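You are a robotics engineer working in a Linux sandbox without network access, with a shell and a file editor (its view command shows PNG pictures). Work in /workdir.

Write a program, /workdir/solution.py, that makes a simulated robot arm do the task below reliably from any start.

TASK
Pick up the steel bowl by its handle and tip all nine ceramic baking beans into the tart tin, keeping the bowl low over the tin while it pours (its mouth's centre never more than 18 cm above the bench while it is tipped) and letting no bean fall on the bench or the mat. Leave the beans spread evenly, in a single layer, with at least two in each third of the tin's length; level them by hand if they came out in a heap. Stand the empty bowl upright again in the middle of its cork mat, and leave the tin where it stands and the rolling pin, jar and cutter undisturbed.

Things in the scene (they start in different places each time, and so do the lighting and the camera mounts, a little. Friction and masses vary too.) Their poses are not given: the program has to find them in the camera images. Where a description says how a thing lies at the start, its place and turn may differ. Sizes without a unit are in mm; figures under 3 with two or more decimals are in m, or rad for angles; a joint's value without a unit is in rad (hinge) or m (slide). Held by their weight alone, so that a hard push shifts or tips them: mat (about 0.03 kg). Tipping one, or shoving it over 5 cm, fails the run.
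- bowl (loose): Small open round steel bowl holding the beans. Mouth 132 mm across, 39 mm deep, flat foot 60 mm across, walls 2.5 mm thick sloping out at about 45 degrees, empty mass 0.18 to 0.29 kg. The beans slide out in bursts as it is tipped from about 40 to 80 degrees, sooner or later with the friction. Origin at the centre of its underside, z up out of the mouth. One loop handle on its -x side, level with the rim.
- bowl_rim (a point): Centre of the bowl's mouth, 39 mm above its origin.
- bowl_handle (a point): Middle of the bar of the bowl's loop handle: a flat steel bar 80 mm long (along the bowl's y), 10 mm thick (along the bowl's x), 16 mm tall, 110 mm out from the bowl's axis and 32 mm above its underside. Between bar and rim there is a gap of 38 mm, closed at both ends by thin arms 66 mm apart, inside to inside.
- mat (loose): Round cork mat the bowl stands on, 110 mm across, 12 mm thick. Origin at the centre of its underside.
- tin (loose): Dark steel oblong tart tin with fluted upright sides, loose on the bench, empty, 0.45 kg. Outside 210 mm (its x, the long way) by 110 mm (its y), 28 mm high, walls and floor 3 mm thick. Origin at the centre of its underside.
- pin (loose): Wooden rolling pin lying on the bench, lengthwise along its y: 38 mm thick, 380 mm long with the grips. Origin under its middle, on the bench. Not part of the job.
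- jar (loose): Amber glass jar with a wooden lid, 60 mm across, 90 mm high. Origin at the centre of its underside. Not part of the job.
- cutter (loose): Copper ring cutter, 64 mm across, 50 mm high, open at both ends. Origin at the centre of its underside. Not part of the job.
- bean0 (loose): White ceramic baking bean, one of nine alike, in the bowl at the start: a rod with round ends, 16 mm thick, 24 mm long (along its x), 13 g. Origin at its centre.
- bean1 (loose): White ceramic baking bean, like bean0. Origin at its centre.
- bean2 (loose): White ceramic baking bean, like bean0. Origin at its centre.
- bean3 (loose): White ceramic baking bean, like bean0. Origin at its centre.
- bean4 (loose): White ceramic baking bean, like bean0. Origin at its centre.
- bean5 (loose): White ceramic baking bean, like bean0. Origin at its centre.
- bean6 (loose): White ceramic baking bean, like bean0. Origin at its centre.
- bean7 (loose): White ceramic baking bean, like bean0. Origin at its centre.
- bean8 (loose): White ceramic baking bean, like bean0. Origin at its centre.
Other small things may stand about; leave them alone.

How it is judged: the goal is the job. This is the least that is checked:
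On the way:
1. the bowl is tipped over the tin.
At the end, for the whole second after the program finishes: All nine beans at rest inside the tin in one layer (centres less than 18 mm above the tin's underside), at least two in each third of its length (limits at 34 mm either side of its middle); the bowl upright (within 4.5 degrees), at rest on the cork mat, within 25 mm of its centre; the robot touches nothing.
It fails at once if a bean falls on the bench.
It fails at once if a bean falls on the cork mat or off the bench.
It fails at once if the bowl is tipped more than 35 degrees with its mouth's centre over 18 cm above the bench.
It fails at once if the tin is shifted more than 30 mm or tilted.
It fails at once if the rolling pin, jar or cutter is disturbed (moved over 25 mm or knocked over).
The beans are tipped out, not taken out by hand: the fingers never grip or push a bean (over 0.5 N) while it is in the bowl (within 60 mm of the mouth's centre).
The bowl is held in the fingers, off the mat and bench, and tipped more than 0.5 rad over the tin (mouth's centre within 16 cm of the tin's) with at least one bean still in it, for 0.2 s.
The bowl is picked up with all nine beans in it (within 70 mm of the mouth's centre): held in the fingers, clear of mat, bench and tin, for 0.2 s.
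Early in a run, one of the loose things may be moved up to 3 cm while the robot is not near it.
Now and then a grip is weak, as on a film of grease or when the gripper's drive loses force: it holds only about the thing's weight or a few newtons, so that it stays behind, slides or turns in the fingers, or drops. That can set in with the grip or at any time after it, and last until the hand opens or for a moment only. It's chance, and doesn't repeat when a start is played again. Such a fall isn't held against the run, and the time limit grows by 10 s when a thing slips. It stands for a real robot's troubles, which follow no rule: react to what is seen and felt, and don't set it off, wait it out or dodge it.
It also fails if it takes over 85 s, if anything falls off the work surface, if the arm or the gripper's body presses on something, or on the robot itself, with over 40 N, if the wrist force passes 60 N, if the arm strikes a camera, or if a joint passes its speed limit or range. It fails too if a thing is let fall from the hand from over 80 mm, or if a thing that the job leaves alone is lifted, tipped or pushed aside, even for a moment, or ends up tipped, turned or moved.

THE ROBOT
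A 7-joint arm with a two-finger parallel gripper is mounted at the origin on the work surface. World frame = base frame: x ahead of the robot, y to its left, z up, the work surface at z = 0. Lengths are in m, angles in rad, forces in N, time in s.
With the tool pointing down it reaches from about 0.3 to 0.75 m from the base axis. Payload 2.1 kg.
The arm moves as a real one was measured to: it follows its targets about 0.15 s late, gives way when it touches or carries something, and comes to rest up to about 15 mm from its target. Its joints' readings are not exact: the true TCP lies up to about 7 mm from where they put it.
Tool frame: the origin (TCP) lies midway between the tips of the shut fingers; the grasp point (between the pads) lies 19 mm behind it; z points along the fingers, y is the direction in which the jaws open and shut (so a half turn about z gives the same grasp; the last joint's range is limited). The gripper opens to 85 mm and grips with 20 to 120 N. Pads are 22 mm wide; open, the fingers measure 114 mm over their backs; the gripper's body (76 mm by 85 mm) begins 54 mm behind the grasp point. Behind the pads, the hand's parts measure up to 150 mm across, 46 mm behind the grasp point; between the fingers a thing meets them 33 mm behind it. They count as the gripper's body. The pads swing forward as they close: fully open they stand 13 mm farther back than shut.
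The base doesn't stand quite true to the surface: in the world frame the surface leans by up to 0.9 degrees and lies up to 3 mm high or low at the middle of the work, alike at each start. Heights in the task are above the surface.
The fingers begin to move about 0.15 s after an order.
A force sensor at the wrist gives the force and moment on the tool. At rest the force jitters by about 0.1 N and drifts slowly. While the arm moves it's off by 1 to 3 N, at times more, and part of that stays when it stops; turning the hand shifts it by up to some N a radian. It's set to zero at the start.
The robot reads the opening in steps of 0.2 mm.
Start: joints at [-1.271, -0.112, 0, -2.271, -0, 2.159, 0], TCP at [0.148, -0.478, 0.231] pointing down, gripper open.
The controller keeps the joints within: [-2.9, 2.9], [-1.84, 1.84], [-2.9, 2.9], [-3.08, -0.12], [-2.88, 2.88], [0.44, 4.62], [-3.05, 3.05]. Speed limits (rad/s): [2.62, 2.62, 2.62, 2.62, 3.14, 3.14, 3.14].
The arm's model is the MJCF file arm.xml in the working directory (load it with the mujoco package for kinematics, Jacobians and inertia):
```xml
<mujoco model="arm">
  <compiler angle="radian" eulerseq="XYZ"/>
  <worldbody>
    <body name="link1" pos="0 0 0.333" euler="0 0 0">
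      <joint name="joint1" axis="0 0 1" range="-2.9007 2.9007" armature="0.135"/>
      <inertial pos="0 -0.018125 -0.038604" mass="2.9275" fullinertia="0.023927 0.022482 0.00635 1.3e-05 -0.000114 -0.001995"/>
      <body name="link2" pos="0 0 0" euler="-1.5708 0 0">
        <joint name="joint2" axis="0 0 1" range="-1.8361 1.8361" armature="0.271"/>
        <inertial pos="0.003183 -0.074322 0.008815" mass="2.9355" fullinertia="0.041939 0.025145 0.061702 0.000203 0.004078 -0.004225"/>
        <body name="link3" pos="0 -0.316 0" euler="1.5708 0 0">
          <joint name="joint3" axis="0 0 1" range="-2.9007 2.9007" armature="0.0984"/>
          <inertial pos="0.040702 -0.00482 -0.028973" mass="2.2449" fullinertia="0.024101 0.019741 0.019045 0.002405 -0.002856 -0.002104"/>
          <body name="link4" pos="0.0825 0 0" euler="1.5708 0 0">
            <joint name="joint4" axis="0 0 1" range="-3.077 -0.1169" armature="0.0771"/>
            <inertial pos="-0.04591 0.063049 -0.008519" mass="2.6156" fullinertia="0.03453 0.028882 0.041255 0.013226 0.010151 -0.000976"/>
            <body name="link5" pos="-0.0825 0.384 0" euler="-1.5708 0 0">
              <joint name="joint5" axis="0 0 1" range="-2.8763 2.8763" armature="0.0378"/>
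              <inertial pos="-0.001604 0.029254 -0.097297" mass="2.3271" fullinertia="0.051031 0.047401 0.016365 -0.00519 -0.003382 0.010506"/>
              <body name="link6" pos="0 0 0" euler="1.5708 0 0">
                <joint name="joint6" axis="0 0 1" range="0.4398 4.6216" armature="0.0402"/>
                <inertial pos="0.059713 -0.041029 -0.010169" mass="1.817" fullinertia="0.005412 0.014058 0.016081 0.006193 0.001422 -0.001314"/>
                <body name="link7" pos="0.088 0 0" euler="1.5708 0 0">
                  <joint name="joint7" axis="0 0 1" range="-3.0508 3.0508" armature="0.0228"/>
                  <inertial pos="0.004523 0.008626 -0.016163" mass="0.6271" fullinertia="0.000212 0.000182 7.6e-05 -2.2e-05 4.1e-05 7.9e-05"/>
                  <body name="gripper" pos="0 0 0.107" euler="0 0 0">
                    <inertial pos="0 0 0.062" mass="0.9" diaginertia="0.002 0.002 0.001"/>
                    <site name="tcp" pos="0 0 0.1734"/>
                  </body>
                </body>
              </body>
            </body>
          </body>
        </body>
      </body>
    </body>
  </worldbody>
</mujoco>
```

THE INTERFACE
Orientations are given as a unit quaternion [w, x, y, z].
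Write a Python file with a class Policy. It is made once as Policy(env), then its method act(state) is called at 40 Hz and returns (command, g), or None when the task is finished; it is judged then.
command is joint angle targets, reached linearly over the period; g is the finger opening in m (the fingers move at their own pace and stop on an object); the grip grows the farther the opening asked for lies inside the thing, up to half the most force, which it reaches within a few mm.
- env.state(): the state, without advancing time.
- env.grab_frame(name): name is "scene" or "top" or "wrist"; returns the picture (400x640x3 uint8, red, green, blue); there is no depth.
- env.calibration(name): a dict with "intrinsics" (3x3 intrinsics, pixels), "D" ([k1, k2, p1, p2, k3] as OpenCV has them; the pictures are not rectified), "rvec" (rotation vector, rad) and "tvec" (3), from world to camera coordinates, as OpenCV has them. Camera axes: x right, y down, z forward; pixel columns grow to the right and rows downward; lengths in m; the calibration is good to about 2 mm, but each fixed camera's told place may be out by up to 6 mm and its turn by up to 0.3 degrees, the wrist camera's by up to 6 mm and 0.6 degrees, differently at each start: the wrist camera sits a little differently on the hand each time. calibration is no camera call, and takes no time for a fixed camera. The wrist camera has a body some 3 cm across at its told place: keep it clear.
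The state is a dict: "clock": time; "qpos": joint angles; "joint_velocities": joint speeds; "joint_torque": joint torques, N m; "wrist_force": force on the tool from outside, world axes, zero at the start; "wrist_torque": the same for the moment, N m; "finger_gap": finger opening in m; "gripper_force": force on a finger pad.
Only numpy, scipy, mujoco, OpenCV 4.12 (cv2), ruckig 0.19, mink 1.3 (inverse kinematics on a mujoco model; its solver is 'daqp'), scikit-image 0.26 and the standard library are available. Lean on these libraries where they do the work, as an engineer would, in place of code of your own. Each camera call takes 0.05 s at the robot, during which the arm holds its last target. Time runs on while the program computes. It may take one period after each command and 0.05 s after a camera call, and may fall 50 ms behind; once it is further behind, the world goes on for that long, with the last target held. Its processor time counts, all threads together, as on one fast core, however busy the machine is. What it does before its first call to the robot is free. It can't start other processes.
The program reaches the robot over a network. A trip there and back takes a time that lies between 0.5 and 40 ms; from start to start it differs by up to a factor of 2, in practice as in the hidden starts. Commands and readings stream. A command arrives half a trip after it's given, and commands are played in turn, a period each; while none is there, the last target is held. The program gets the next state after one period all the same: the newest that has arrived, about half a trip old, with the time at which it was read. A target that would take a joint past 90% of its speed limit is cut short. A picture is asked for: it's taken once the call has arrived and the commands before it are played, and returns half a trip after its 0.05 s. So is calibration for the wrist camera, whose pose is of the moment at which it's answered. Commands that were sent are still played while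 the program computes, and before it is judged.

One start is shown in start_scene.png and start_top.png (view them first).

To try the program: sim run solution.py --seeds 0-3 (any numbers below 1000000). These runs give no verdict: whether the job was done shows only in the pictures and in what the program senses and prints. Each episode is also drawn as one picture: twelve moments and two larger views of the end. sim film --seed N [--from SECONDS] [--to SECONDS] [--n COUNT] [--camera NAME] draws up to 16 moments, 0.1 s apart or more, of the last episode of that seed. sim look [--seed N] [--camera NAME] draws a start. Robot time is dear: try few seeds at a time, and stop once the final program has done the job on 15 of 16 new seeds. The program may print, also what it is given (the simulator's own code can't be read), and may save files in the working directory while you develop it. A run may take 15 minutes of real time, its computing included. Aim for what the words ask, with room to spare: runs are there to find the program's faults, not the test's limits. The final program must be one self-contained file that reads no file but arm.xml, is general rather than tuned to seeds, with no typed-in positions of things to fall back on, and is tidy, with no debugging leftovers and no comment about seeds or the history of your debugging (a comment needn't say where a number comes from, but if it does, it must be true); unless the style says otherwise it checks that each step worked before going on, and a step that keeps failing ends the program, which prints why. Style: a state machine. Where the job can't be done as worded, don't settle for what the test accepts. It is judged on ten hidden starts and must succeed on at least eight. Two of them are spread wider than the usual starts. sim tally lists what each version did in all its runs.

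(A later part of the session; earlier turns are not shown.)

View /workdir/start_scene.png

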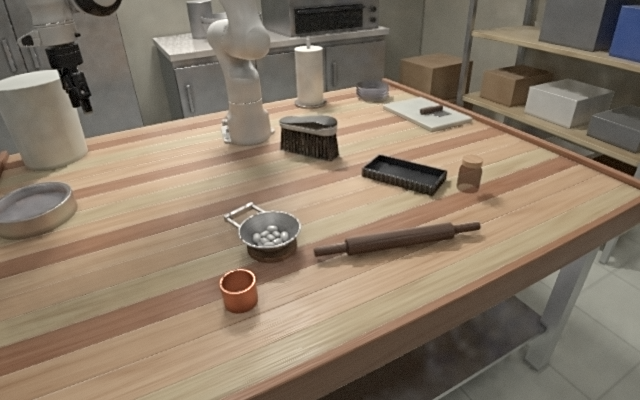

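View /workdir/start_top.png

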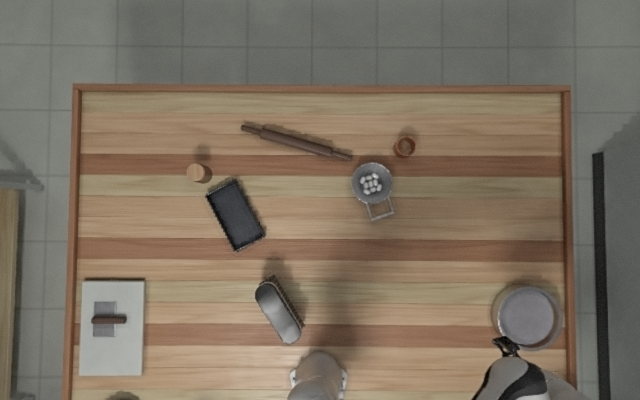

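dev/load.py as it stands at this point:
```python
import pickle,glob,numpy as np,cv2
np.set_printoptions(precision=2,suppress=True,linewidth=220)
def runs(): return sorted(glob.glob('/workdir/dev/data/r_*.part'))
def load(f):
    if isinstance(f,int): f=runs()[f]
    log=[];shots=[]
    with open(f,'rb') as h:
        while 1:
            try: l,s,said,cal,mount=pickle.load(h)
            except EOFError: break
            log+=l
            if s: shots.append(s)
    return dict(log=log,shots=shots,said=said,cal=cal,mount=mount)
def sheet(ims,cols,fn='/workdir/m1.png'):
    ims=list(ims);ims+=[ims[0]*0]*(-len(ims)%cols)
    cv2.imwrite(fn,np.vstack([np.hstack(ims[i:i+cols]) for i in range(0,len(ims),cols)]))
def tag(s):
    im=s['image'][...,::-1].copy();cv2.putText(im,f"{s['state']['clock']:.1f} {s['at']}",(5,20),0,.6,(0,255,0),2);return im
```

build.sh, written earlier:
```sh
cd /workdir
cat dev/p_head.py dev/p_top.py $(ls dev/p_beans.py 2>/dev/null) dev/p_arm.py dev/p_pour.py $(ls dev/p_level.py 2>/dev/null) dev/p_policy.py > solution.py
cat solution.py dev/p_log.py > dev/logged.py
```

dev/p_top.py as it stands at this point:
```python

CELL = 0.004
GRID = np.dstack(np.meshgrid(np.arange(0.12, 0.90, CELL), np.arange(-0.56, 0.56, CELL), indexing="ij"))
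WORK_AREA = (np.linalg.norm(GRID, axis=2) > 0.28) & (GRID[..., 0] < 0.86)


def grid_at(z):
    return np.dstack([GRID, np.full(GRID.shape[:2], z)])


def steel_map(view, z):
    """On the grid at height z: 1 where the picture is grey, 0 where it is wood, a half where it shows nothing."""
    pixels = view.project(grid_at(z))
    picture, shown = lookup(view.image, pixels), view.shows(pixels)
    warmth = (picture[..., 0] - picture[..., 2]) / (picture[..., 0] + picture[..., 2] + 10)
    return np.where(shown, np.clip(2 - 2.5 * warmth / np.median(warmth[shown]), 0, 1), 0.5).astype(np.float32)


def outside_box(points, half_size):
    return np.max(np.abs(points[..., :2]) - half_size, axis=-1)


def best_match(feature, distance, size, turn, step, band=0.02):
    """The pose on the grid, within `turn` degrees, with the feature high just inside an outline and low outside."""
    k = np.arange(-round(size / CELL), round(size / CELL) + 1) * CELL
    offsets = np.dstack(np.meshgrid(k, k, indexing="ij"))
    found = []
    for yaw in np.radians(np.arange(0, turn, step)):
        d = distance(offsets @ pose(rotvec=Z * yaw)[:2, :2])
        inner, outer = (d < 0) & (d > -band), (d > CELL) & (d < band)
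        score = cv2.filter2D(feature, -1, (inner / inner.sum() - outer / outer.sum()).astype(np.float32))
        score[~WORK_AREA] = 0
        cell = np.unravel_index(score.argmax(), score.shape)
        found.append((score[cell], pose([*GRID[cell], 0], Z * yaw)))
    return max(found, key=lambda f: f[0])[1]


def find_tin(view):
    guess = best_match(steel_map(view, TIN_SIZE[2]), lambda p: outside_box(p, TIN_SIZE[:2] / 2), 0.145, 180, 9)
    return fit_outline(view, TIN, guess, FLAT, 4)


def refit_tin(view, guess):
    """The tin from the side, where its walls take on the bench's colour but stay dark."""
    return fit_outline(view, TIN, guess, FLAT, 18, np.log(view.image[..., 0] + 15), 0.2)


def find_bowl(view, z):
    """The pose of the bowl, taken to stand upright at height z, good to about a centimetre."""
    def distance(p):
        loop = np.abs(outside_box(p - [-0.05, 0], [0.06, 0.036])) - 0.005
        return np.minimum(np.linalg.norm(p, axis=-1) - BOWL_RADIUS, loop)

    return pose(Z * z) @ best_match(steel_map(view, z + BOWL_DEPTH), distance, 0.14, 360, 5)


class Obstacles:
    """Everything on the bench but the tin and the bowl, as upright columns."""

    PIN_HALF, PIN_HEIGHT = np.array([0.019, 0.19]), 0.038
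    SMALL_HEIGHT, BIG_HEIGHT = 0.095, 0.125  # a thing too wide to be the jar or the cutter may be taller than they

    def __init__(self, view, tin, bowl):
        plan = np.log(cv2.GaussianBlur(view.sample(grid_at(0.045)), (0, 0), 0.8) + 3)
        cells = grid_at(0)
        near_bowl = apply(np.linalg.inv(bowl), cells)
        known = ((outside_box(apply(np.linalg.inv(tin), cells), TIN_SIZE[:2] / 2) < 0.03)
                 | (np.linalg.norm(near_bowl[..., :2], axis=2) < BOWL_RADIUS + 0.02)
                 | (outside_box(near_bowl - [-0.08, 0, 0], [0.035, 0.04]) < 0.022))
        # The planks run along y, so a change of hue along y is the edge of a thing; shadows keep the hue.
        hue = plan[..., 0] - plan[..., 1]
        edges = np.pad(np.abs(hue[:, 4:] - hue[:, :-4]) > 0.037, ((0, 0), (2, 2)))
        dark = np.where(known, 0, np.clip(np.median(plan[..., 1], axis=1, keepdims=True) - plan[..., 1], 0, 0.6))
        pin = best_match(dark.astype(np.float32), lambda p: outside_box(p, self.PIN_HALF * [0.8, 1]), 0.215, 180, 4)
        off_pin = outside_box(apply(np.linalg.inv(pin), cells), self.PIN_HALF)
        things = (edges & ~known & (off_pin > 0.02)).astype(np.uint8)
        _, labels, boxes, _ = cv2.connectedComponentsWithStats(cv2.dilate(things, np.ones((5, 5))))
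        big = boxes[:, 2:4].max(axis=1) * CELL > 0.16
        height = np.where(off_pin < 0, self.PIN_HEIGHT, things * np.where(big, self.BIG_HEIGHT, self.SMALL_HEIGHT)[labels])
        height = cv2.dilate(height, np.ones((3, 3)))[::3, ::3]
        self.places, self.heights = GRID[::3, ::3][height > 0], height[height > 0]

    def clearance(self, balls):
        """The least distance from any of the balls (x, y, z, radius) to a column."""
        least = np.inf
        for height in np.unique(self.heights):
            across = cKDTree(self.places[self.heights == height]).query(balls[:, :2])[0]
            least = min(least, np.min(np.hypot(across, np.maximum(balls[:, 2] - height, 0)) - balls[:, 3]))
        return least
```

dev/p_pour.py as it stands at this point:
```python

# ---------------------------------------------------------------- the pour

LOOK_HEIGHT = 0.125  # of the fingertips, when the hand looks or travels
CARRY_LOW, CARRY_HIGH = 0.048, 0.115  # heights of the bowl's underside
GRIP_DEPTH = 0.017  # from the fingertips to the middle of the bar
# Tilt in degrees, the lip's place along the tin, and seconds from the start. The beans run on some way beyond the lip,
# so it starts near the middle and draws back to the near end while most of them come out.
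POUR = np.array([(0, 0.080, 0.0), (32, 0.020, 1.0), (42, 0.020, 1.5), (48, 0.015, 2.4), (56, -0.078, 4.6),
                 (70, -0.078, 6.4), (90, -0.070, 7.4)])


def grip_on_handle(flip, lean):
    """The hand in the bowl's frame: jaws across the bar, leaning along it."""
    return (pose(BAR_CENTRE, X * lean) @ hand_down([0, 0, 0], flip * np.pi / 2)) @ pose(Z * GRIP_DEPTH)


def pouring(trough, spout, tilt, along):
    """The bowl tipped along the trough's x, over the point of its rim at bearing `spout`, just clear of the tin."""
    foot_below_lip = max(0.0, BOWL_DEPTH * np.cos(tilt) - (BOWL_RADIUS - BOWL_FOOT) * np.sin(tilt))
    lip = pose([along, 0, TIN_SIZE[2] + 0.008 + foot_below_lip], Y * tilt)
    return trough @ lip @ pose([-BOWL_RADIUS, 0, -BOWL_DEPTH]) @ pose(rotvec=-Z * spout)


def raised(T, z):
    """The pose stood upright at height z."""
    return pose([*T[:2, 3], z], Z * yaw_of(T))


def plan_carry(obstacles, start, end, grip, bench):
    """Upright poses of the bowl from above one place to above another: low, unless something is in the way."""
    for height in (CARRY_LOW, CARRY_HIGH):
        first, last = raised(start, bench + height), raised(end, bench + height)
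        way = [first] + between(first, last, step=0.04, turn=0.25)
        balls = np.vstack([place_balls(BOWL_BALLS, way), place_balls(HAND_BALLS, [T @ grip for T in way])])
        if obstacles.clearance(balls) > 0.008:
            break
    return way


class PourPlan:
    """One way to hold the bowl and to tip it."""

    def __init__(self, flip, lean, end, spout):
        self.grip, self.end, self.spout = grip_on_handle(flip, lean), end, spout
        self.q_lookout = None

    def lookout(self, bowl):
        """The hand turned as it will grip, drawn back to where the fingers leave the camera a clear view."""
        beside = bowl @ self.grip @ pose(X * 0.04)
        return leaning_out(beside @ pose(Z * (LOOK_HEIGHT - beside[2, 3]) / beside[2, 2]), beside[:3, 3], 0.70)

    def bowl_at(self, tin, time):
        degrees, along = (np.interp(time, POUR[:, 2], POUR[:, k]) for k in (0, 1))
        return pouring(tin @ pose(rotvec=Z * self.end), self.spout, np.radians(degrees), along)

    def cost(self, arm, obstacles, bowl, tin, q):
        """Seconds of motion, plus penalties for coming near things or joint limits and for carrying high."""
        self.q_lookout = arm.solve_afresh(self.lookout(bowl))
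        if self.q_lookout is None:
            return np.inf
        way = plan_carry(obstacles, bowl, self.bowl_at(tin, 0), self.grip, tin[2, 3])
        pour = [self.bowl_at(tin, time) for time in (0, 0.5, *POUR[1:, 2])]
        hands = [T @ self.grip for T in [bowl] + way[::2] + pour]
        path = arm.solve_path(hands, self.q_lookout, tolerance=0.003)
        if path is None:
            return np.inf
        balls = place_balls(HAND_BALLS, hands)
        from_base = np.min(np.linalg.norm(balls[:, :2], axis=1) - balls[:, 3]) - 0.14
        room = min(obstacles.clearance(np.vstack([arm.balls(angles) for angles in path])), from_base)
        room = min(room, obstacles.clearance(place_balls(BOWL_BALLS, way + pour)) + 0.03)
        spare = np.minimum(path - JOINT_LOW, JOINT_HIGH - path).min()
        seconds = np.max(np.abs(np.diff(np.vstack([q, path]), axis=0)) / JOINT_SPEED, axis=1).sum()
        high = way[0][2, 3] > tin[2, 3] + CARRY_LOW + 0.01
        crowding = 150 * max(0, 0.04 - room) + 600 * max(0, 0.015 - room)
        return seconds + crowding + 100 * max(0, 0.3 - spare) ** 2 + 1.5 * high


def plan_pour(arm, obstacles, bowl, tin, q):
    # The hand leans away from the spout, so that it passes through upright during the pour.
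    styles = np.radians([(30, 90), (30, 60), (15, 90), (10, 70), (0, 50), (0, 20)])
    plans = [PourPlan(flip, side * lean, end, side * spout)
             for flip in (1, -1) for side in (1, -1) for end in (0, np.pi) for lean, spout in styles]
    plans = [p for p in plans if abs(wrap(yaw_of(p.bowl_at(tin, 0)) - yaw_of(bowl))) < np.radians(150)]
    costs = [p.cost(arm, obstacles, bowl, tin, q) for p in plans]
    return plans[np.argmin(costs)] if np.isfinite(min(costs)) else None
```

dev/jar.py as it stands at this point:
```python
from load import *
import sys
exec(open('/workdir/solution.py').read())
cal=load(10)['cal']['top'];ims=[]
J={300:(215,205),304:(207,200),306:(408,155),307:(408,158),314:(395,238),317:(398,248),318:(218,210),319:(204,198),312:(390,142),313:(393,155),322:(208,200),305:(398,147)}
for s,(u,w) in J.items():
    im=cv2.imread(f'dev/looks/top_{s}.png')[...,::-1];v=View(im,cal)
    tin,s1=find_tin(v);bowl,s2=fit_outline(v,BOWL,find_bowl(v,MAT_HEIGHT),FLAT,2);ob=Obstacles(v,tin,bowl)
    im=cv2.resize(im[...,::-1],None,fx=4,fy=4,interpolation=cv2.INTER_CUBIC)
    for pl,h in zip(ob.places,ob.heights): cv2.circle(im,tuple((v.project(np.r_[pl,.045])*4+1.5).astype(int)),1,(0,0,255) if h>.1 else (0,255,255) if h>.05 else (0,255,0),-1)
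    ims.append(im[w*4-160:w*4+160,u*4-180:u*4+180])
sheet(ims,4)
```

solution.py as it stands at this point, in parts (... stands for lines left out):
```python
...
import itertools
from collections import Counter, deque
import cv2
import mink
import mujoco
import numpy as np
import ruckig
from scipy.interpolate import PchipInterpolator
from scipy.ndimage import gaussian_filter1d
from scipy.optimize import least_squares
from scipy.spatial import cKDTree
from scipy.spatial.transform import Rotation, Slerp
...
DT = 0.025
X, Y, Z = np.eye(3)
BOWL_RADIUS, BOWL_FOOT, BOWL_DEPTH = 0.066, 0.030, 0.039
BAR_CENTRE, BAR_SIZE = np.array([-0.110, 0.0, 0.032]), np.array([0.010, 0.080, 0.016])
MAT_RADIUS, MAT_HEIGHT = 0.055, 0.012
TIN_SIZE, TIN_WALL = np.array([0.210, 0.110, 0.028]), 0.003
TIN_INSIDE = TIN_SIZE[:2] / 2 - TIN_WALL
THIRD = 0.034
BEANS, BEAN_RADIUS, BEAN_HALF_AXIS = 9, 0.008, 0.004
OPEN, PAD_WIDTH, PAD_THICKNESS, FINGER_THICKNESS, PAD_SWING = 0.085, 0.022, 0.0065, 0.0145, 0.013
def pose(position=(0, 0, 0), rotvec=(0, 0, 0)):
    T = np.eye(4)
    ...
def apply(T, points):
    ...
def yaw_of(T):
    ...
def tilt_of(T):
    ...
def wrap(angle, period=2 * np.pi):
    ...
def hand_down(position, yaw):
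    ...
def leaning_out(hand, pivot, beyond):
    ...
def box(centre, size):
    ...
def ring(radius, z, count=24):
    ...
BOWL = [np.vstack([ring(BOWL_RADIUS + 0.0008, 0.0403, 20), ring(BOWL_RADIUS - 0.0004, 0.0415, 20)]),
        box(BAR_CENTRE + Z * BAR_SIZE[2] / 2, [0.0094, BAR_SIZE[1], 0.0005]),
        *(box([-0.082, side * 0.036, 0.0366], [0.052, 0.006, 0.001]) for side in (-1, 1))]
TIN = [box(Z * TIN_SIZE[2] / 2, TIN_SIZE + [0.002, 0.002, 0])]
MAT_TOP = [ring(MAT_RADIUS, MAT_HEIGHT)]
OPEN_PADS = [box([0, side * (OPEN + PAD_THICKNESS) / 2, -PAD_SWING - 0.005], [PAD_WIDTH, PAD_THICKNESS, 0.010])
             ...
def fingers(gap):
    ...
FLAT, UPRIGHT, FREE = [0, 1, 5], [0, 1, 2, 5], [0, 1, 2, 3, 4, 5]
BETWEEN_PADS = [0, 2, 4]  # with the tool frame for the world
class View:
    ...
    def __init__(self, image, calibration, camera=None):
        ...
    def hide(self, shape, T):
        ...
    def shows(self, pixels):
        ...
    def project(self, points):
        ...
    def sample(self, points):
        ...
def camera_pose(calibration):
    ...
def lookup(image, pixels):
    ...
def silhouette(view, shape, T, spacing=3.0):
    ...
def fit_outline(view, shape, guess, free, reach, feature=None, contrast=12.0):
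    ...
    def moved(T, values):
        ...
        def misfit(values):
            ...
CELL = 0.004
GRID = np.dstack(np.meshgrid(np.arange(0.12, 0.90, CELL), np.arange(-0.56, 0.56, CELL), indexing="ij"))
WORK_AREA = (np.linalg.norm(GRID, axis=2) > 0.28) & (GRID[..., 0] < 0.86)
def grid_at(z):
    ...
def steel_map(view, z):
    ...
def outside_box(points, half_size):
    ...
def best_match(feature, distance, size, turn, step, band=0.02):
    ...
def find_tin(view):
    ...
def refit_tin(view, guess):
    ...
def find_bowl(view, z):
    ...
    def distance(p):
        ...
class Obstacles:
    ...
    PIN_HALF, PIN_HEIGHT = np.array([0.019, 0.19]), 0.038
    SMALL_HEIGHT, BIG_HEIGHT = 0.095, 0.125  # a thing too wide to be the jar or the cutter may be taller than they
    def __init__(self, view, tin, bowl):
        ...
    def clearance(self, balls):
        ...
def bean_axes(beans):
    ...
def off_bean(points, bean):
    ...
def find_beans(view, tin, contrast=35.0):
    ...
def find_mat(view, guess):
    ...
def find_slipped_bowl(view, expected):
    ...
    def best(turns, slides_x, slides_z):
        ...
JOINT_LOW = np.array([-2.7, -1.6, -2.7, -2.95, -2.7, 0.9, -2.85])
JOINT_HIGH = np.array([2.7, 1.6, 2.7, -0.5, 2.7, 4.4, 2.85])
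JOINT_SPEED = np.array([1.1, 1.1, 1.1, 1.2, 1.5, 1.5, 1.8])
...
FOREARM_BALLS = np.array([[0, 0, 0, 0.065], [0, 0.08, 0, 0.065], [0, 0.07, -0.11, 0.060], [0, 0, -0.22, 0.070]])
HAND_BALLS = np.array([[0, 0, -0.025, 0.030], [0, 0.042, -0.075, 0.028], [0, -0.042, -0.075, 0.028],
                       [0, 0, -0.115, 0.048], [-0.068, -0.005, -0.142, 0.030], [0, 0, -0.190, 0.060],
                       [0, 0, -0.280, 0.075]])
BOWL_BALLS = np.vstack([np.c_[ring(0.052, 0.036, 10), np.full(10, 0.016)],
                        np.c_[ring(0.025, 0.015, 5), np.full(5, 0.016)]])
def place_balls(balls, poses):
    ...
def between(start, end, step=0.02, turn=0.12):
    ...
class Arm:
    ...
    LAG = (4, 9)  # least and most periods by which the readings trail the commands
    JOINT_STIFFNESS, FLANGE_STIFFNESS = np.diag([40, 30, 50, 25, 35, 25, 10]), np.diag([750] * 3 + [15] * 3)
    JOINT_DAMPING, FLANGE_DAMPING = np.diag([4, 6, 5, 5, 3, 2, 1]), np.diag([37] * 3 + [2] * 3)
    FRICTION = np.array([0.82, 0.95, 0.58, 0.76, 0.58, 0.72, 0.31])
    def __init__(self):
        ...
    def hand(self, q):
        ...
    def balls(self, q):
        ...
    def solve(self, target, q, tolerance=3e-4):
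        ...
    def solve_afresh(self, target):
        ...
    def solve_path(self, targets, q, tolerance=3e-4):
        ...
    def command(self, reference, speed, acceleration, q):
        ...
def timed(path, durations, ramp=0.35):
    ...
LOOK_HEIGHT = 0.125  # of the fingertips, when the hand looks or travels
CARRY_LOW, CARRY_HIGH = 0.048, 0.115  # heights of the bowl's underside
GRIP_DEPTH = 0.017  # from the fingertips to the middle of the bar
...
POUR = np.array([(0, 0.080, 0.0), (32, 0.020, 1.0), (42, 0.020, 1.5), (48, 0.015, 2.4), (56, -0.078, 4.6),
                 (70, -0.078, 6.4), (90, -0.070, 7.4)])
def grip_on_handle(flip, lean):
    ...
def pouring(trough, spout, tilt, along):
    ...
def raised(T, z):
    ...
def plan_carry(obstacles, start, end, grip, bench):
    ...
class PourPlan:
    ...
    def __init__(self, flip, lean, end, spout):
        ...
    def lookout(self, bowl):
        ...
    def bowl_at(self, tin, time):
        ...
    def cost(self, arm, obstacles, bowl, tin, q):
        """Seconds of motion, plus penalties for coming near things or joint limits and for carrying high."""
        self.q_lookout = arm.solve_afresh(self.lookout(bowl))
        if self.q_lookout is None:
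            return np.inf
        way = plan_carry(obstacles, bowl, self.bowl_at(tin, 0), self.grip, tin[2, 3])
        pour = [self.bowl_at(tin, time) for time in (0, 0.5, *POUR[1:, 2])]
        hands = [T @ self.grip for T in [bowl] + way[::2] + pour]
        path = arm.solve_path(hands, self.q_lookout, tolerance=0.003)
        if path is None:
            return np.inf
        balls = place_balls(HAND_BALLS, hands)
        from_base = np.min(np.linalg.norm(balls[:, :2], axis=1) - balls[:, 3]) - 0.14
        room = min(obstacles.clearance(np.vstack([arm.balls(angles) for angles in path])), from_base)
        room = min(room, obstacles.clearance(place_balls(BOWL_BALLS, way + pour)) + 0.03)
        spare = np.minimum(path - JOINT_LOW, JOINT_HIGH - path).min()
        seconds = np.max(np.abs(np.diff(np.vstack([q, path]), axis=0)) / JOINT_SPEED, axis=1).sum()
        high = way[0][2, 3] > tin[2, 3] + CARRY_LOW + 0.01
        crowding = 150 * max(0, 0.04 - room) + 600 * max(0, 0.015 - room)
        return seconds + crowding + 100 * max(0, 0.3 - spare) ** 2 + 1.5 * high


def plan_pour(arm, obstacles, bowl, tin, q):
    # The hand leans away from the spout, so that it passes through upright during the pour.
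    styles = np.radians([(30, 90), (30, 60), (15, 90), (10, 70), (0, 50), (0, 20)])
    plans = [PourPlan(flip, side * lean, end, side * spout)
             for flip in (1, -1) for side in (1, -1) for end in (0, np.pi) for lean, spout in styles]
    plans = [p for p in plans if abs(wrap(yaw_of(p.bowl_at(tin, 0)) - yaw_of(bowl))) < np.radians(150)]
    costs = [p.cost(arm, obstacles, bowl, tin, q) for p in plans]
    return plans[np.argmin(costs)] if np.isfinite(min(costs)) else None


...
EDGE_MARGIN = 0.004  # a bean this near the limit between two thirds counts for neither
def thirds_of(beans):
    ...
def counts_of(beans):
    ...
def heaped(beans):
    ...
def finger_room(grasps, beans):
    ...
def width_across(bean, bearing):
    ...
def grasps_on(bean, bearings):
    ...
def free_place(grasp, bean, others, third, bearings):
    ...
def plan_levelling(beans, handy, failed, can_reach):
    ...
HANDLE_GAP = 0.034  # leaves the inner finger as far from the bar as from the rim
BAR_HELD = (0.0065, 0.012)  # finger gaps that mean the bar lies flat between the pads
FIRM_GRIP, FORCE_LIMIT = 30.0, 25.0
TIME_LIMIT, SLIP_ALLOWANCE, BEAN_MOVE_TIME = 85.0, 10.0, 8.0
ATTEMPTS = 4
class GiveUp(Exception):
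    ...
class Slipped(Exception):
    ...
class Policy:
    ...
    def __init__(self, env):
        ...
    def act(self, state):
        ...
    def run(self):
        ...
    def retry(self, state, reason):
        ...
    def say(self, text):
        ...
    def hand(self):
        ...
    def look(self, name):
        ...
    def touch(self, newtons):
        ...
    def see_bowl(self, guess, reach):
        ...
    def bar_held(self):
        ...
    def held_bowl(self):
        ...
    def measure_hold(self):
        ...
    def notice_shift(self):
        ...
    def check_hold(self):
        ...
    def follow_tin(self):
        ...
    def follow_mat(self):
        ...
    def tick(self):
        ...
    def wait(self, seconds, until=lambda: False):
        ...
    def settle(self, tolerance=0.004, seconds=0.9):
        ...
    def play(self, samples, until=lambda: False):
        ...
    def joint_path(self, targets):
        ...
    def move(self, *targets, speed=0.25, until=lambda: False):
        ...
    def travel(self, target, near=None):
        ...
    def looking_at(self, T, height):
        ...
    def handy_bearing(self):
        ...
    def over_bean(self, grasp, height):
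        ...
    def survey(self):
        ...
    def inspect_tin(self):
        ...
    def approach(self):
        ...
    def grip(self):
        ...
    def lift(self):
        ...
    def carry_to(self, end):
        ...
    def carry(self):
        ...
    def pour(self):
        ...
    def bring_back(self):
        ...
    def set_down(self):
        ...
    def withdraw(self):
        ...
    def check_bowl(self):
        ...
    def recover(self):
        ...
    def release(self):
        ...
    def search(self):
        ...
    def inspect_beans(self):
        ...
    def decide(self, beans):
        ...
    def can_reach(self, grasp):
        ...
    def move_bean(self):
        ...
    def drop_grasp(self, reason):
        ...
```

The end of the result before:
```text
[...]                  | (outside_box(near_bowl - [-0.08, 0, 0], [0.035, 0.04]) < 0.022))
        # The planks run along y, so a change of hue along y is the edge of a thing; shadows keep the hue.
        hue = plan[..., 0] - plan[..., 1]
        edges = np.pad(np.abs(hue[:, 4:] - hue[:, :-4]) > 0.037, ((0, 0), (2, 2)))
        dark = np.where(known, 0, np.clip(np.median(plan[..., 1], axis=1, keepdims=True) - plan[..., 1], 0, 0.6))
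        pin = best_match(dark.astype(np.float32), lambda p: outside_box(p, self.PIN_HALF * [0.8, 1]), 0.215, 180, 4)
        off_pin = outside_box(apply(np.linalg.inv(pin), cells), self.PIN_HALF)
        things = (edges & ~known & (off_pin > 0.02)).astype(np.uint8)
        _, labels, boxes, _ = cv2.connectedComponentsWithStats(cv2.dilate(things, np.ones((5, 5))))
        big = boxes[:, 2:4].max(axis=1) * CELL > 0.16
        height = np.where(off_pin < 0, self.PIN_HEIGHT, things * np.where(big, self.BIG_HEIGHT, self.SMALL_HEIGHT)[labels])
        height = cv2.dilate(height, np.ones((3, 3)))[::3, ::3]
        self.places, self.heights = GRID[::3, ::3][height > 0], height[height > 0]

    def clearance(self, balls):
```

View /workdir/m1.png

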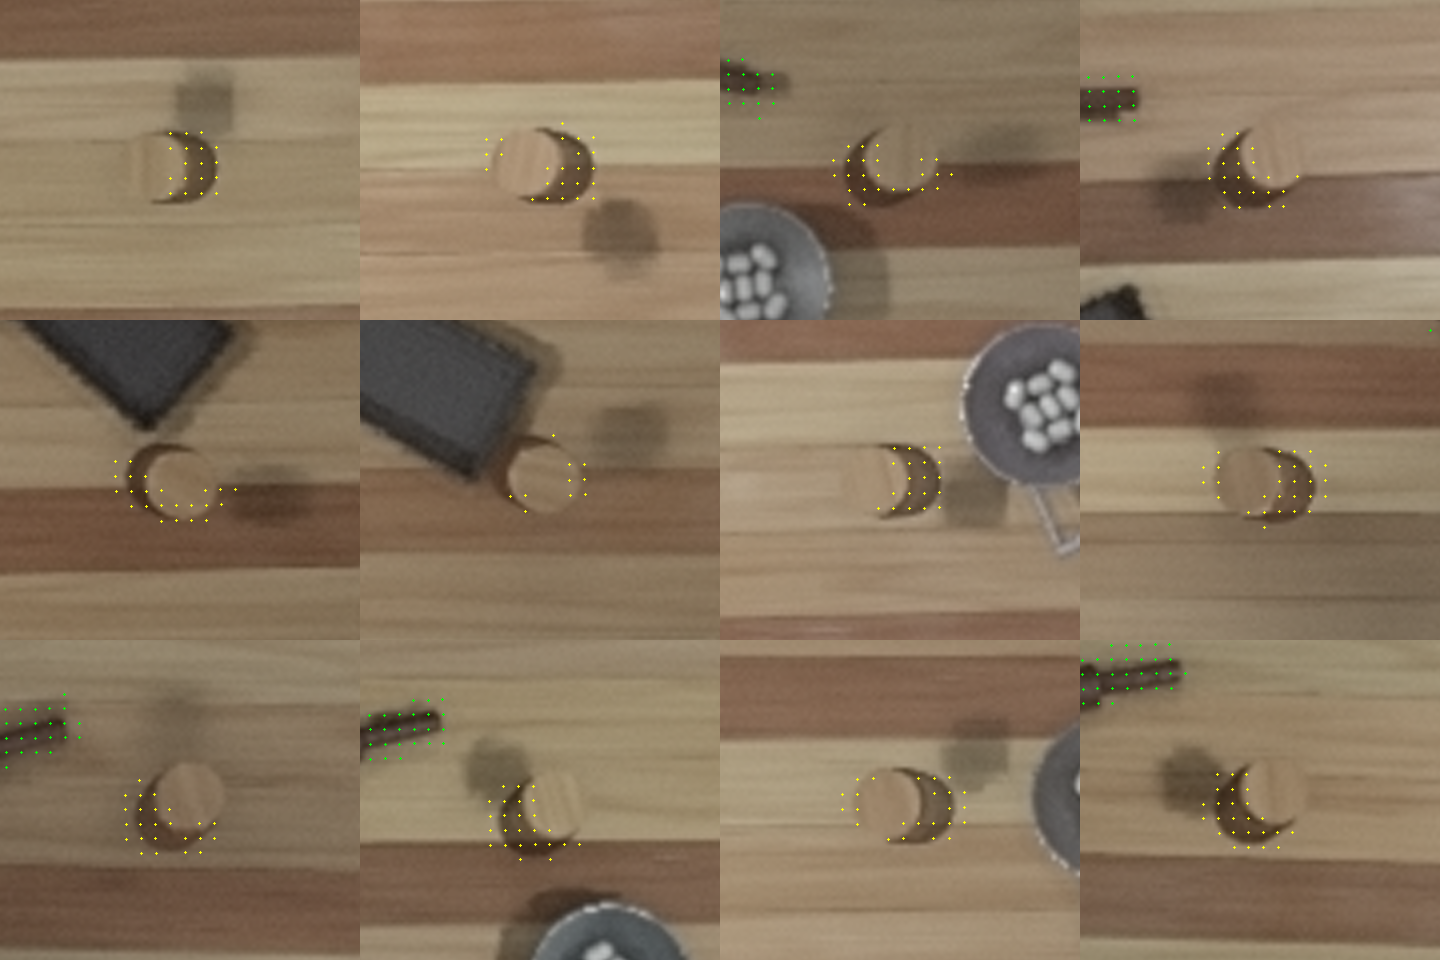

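```bash
cd /workdir && python - <<'E'
def sub(p,a,b):
    s=open(p).read();assert a in s,a;open(p,'w').write(s.replace(a,b))
p='dev/p_top.py';s=open(p).read()
a=s.index("        plan = np.log(cv2.GaussianBlur(view.sample(grid_at(0.045))");b=s.index("        height = cv2.dilate(height")
s=s[:a]+'''        view.hide([apply(tin, TIN[0]), apply(bowl, np.vstack([*BOWL, ring(MAT_RADIUS, -MAT_HEIGHT)]))], np.eye(4))
        shown = view.shows(view.project(grid_at(0.045)))
        plan = np.log(cv2.GaussianBlur(view.sample(grid_at(0.045)), (0, 0), 0.8) + 3)
        dark = shown * np.clip(np.median(plan[..., 1], axis=1, keepdims=True) - plan[..., 1], 0, 0.6)
        pin = best_match(dark.astype(np.float32), lambda p: outside_box(p, self.PIN_HALF * [0.8, 1]), 0.215, 180, 4)
        off_pin = outside_box(apply(np.linalg.inv(pin), grid_at(0)), self.PIN_HALF)
        # The planks run along y, so a change of hue along y is the edge of a thing; shadows keep the hue.
        hue = np.where(shown & (off_pin > 0.012), plan[..., 0] - plan[..., 1], np.nan)
        edges = np.pad(np.abs(hue[:, 4:] - hue[:, :-4]) > 0.037, ((0, 0), (2, 2))).astype(np.uint8)
        height = self.PIN_HEIGHT * (off_pin < 0)
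        count, labels = cv2.connectedComponents(cv2.dilate(edges, np.ones((11, 11))))
        for k in range(1, count):
            cells = cv2.findNonZero(edges * (labels == k))
            if len(cells) > 6:
                big = max(cv2.minAreaRect(cells)[1]) * CELL > 0.14
                cv2.fillConvexPoly(height, cv2.convexHull(cells), self.BIG_HEIGHT if big else self.SMALL_HEIGHT)
'''+s[b:]
open(p,'w').write(s)
p='dev/p_pour.py';s=open(p).read()
a=s.index("        balls = place_balls(HAND_BALLS, hands)");b=s.index("        spare = ")
s=s[:a]+'''        balls = np.array([arm.balls(angles) for angles in path])
        hand, forearm = balls[:, :len(HAND_BALLS)], balls[:, len(HAND_BALLS):]
        rooms = np.array([obstacles.clearance(np.vstack(balls)),
                          obstacles.clearance(place_balls(BOWL_BALLS, way + pour)) + 0.015,
                          np.min(np.linalg.norm(hand[..., :2], axis=-1) - hand[..., 3]) - BASE_RADIUS,
                          np.min(forearm[..., 2] - forearm[..., 3]) - 0.06])
        crowding = np.sum(150 * np.maximum(0.04 - rooms, 0) + 600 * np.maximum(0.015 - rooms, 0))
'''+s[b:]
s=s.replace("        crowding = 150 * max(0, 0.04 - room) + 600 * max(0, 0.015 - room)\n","")
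s=s.replace("if obstacles.clearance(balls) > 0.008:","if obstacles.clearance(balls) > 0.018:")
s=s.replace("GRIP_DEPTH = ","BASE_RADIUS = 0.14  # keeps the hand clear of the robot's own first links\nGRIP_DEPTH = ")
open(p,'w').write(s)
E
sh dev/build.sh; python dev/jar.py; cp m1.png m2.png;  OMP_NUM_THREADS=1 python dev/plans.py m1.png dev/looks/top_*.png | cut -c1-4,14-60,125-
```

View /workdir/m2.png

View /workdir/m1.png

```text
101  tin [0.52 0.11] bowl [ 0.66 -0.16] big 176 | end   0 sp -60 z  48 hand  70 fore 121 low 134 bowl  45 0.76s
300  tin [ 0.57 -0.18] bowl [0.52 0.12] big 167 | end 180 sp -20 z  48 hand  43 fore 119 low 130 bowl  25 0.54s
301  tin [0.66 0.07] bowl [ 0.48 -0.23] big 166 | end   0 sp  70 z  48 hand  75 fore  79 low 108 bowl  48 0.56s
302  tin [0.48 0.02] bowl [ 0.65 -0.2 ] big 0 | end 180 sp -90 z 115 hand  92 fore 166 low  87 bowl  49 0.57s
303  tin [0.62 0.15] bowl [ 0.53 -0.24] big 170 | end 180 sp -90 z  48 hand 122 fore 118 low 128 bowl  61 0.78s
304  tin [0.58 0.16] bowl [ 0.48 -0.26] big 151 | end 180 sp -60 z  48 hand  63 fore  36 low 128 bowl   8 0.76s
305  tin [0.61 0.09] bowl [ 0.47 -0.24] big 187 | end   0 sp  60 z  48 hand 109 fore 163 low 134 bowl  92 0.64s
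306  tin [0.65 0.16] bowl [ 0.62 -0.14] big 181 | end   0 sp  20 z  48 hand  61 fore 132 low 130 bowl  39 0.76s
307  tin [ 0.52 -0.15] bowl [0.62 0.08] big 171 | end   0 sp  60 z  48 hand 151 fore 198 low 134 bowl  92 0.76s
308  tin [0.56 0.17] bowl [ 0.59 -0.08] big 26 | end 180 sp  90 z  48 hand  83 fore  71 low  96 bowl  45 0.74s
309  tin [0.47 0.12] bowl [ 0.54 -0.11] big 35 | end 180 sp -60 z  48 hand 222 fore 318 low 134 bowl 126 0.53s
310  tin [ 0.49 -0.22] bowl [0.6  0.21] big 198 | end   0 sp  90 z  48 hand  95 fore 131 low  98 bowl  44 0.81s
311  tin [ 0.59 -0.17] bowl [0.66 0.03] big 198 | end   0 sp  60 z  48 hand 127 fore 202 low 134 bowl  43 0.57s
312  tin [ 0.45 -0.09] bowl [0.55 0.22] big 0 | end   0 sp -60 z  48 hand  37 fore 186 low 114 bowl  25 0.70s
313  tin [0.56 0.02] bowl [ 0.59 -0.3 ] big 177 | end 180 sp -60 z  48 hand  87 fore 118 low 134 bowl  43 0.67s
314  tin [ 0.6  -0.17] bowl [0.56 0.03] big 180 | end 180 sp -60 z  48 hand  45 fore  91 low 134 bowl  24 0.65s
315  tin [0.47 0.24] bowl [ 0.61 -0.07] big 45 | end   0 sp  60 z  48 hand 101 fore 190 low 134 bowl  85 0.84s
316  tin [ 0.52 -0.23] bowl [0.51 0.19] big 185 | end   0 sp  60 z  48 hand  27 fore 126 low 134 bowl  53 0.57s
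317  tin [ 0.52 -0.15] bowl [0.67 0.12] big 177 | end 180 sp -60 z  48 hand  78 fore 143 low 134 bowl  53 0.51s
318  tin [ 0.64 -0.19] bowl [0.61 0.24] big 160 | end   0 sp -90 z  48 hand  39 fore  97 low 101 bowl  -6 0.70s
319  tin [0.56 0.05] bowl [ 0.49 -0.22] big 183 | end   0 sp  60 z  48 hand  75 fore 193 low 134 bowl  23 0.70s
320  tin [0.46 0.13] bowl [ 0.51 -0.08] big 36 | end 180 sp  90 z  48 hand  82 fore 205 low 128 bowl  54 0.65s
321  tin [0.47 0.19] bowl [ 0.63 -0.25] big 191 | end 180 sp -60 z  48 hand  34 fore 148 low 134 bowl  20 0.70s
322  tin [ 0.65 -0.22] bowl [0.6  0.18] big 164 | end   0 sp  70 z  48 hand  97 fore 140 low 108 bowl  53 0.67s
323  tin [0.66 0.19] bowl [ 0.6  -0.04] big 194 | end   0 sp  70 z  48 hand  83 fore  94 low 108 bowl  37 0.61s
```

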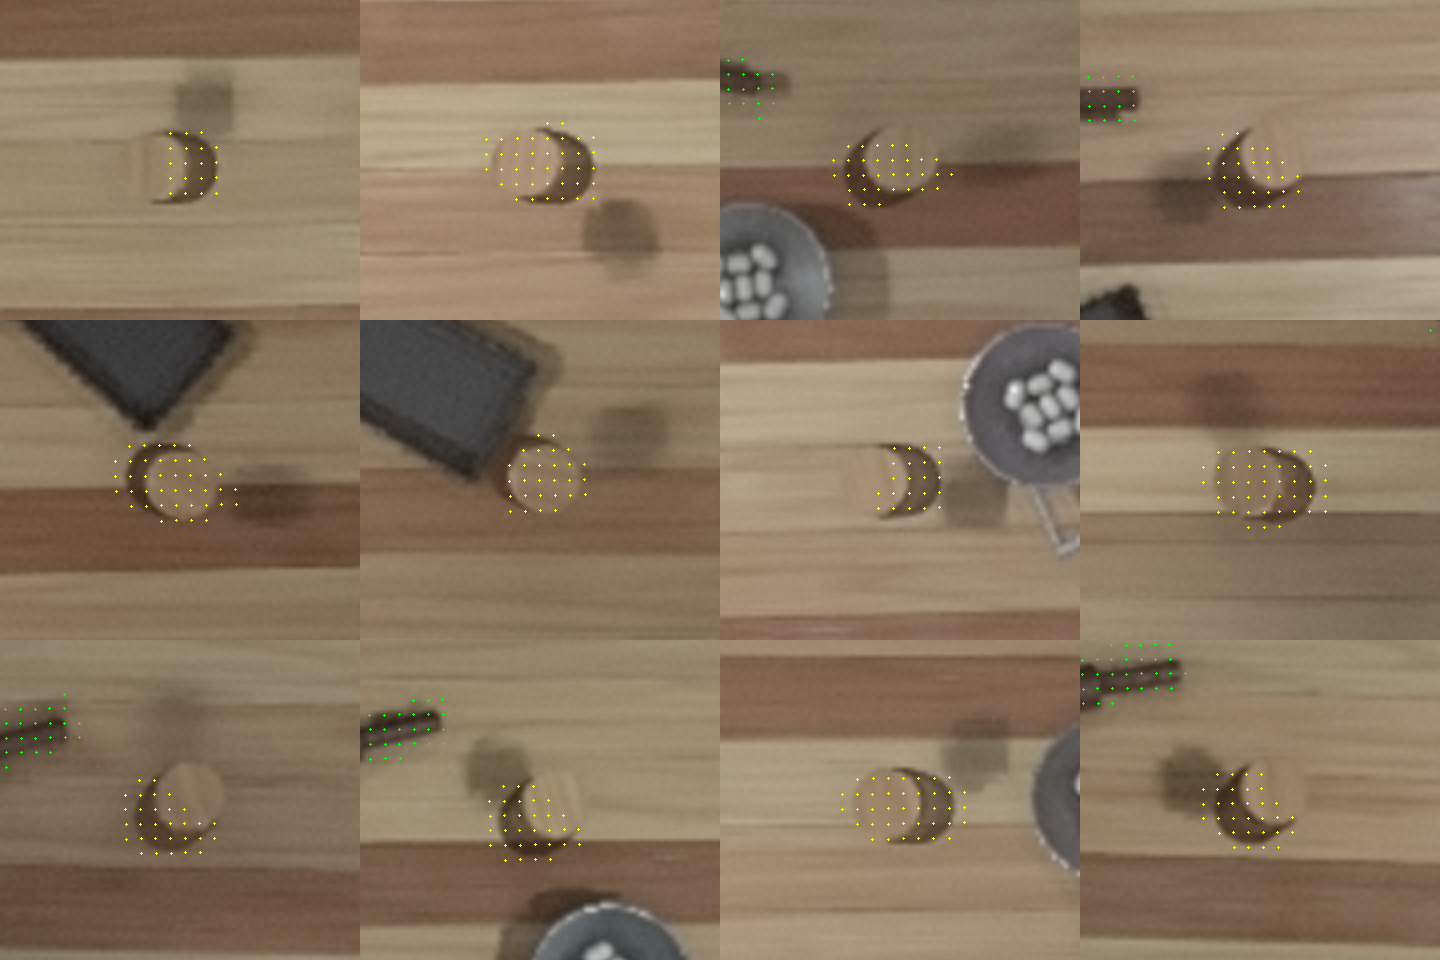

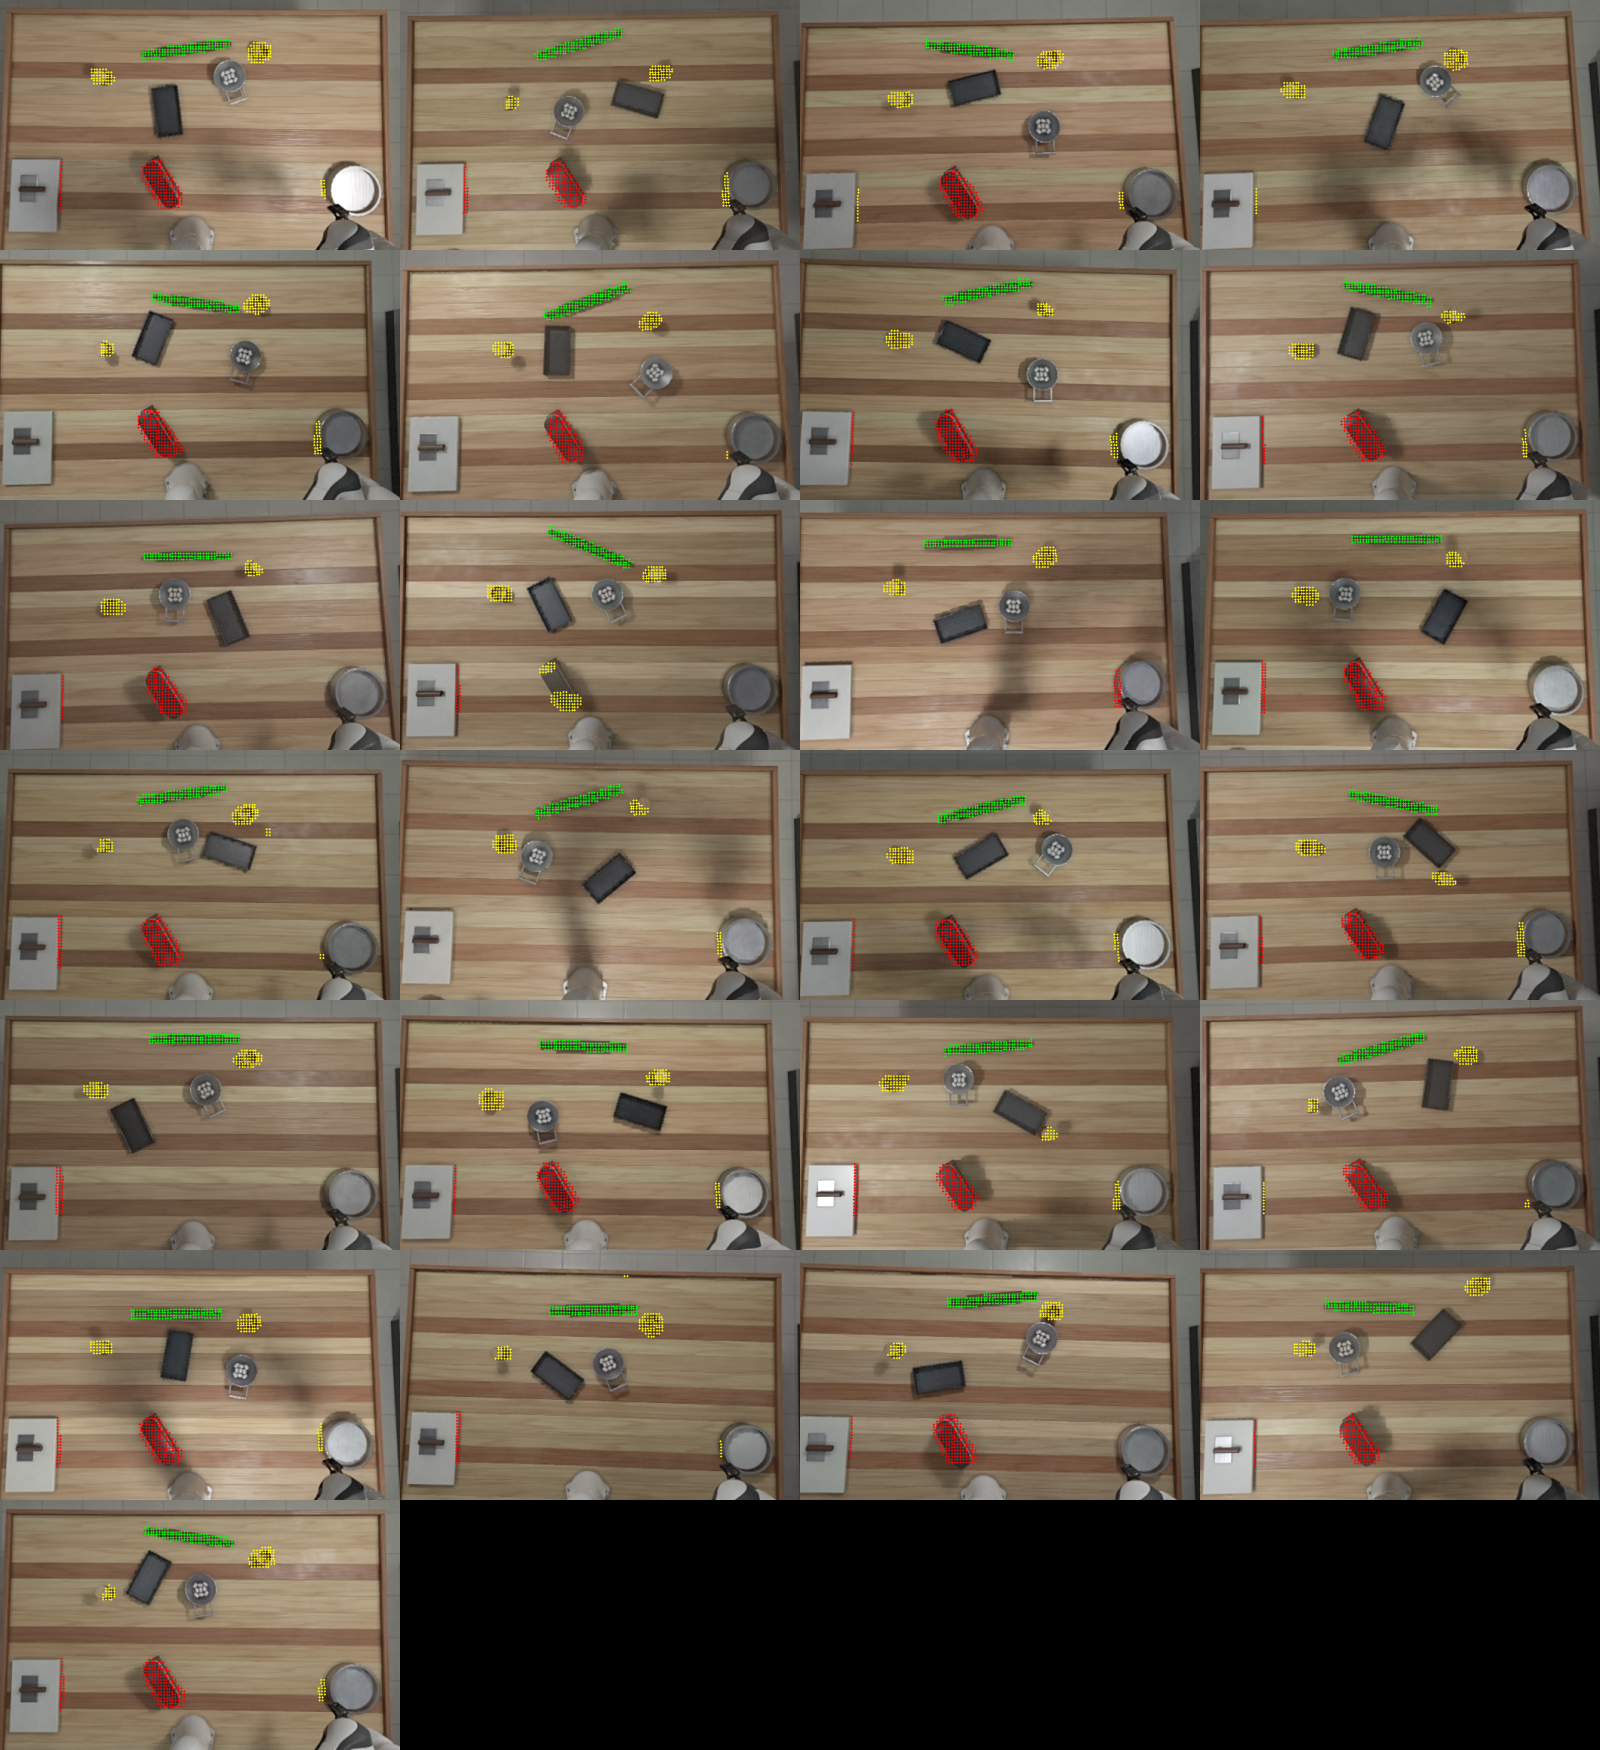

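```bash
cd /workdir && cat > dev/one.py <<'E'
from load import *
import sys
src=open('/workdir/solution.py').read().replace("        spare = np.min","        self.rooms=rooms;self.bp=[obstacles.clearance(place_balls(BOWL_BALLS,[T])) for T in [way[0],way[-1]]+pour]\n        spare = np.min").replace("    return plans[np.argmin(costs)]","    for c,p in sorted(zip(costs,plans),key=lambda x:x[0])[:12]: np.isfinite(c) and print(round(c,1),np.degrees([p.end,p.spout]),(p.rooms*1e3).round(),(np.array(p.bp)*1e3).round())\n    return plans[np.argmin(costs)]")
exec(src)
cal=load(10)['cal']['top'];arm=Arm()
for s in sys.argv[1:]:
    v=View(cv2.imread(f'dev/looks/top_{s}.png')[...,::-1],cal)
    tin,s1=find_tin(v);bowl,s2=fit_outline(v,BOWL,find_bowl(v,MAT_HEIGHT),FLAT,2);ob=Obstacles(v,tin,bowl)
    print(s,tin[:2,3],np.degrees(yaw_of(tin)),np.degrees(yaw_of(bowl)));plan_pour(arm,ob,bowl,tin,arm.solve_afresh(Policy.looking_at(None,tin,LOOK_HEIGHT)))
E
python dev/one.py 318 304
```

```text
318 [ 0.64 -0.22] 171.14992921463798 23.841311992613175
14.5 [  0. -90.] [ 39.   7. 298.  62.] [27. 67. 67. 45. 30. 38. 40. -8. -5. 17.]
21.8 [  0. -70.] [ 60.  10. 268.  32.] [27. 65. 65. 43. 29. 39. 42. -5. -1. 18.]
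23.1 [  0. -90.] [ 39.   7. 299. 114.] [27. 67. 67. 45. 30. 38. 40. -8. -5. 17.]
42.1 [ 0. 20.] [ -2.   7. 288.   7.] [55. 84. 67. 46. 30. 38. 40. -8. -6. 17.]
43.6 [  0. -90.] [ 39.   7. 272. -17.] [27. 67. 67. 45. 30. 38. 40. -8. -5. 17.]
50.0 [ 0. 70.] [ -1.  12. 309. -12.] [27. 65. 65. 43. 30. 40. 42. -3. -2. 18.]
61.4 [ 0. 90.] [-27.   7. 323.   7.] [27. 67. 67. 45. 30. 38. 40. -8. -5. 17.]
64.6 [ 0. 50.] [-13.   8. 304.  -2.] [55. 85. 68. 44. 29. 38. 40. -7. -4. 18.]
304 [0.57 0.14] -1.8681541970707207 -48.762370861706444
5.9 [180. -60.] [ 45.  22. 241.  70.] [123.  84.  79.  66.  53.  61.  63.   7.  19.  38.]
7.4 [  0. -90.] [109.  68. 163. 139.] [123.  59.  53.  77. 103. 101. 105.  98. 115. 120.]
12.4 [  0. -60.] [106.  69. 189. 154.] [123.  60.  54.  79. 105. 102. 106.  98. 114. 121.]
13.2 [  0. -90.] [ 94.  68. 163. 141.] [123.  59.  53.  77. 103. 101. 105.  98. 115. 120.]
14.1 [  0. -60.] [ 79.  69. 189. 153.] [123.  60.  54.  79. 105. 102. 106.  98. 114. 121.]
15.4 [180. -90.] [ 10.  23. 251.  28.] [123.  83.  78.  66.  54.  61.  62.   8.  20.  36.]
18.3 [180.  90.] [ 37.  23. 200.   6.] [123.  83.  78.  66.  53.  61.  63.   8.  19.  36.]
24.6 [ 0. 90.] [  9.  68. 143. 126.] [134. 112.  53.  77. 103. 101. 105.  97. 114. 120.]
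25.1 [180.  90.] [ 46.  23. 200.   8.] [123.  83.  78.  66.  53.  61.  63.   8.  19.  36.]
55.2 [180. -20.] [ 13.  23. 213. -36.] [123.  83.  78.  66.  54.  61.  62.   8.  20.  37.]
68.2 [180. -70.] [ 12.  22. 241. -48.] [123.  84.  79.  68.  53.  60.  62.   7.  19.  38.]
71.6 [180. -90.] [  8.  23. 244. -43.] [123.  83.  78.  66.  54.  61.  62.   8.  20.  36.]
```

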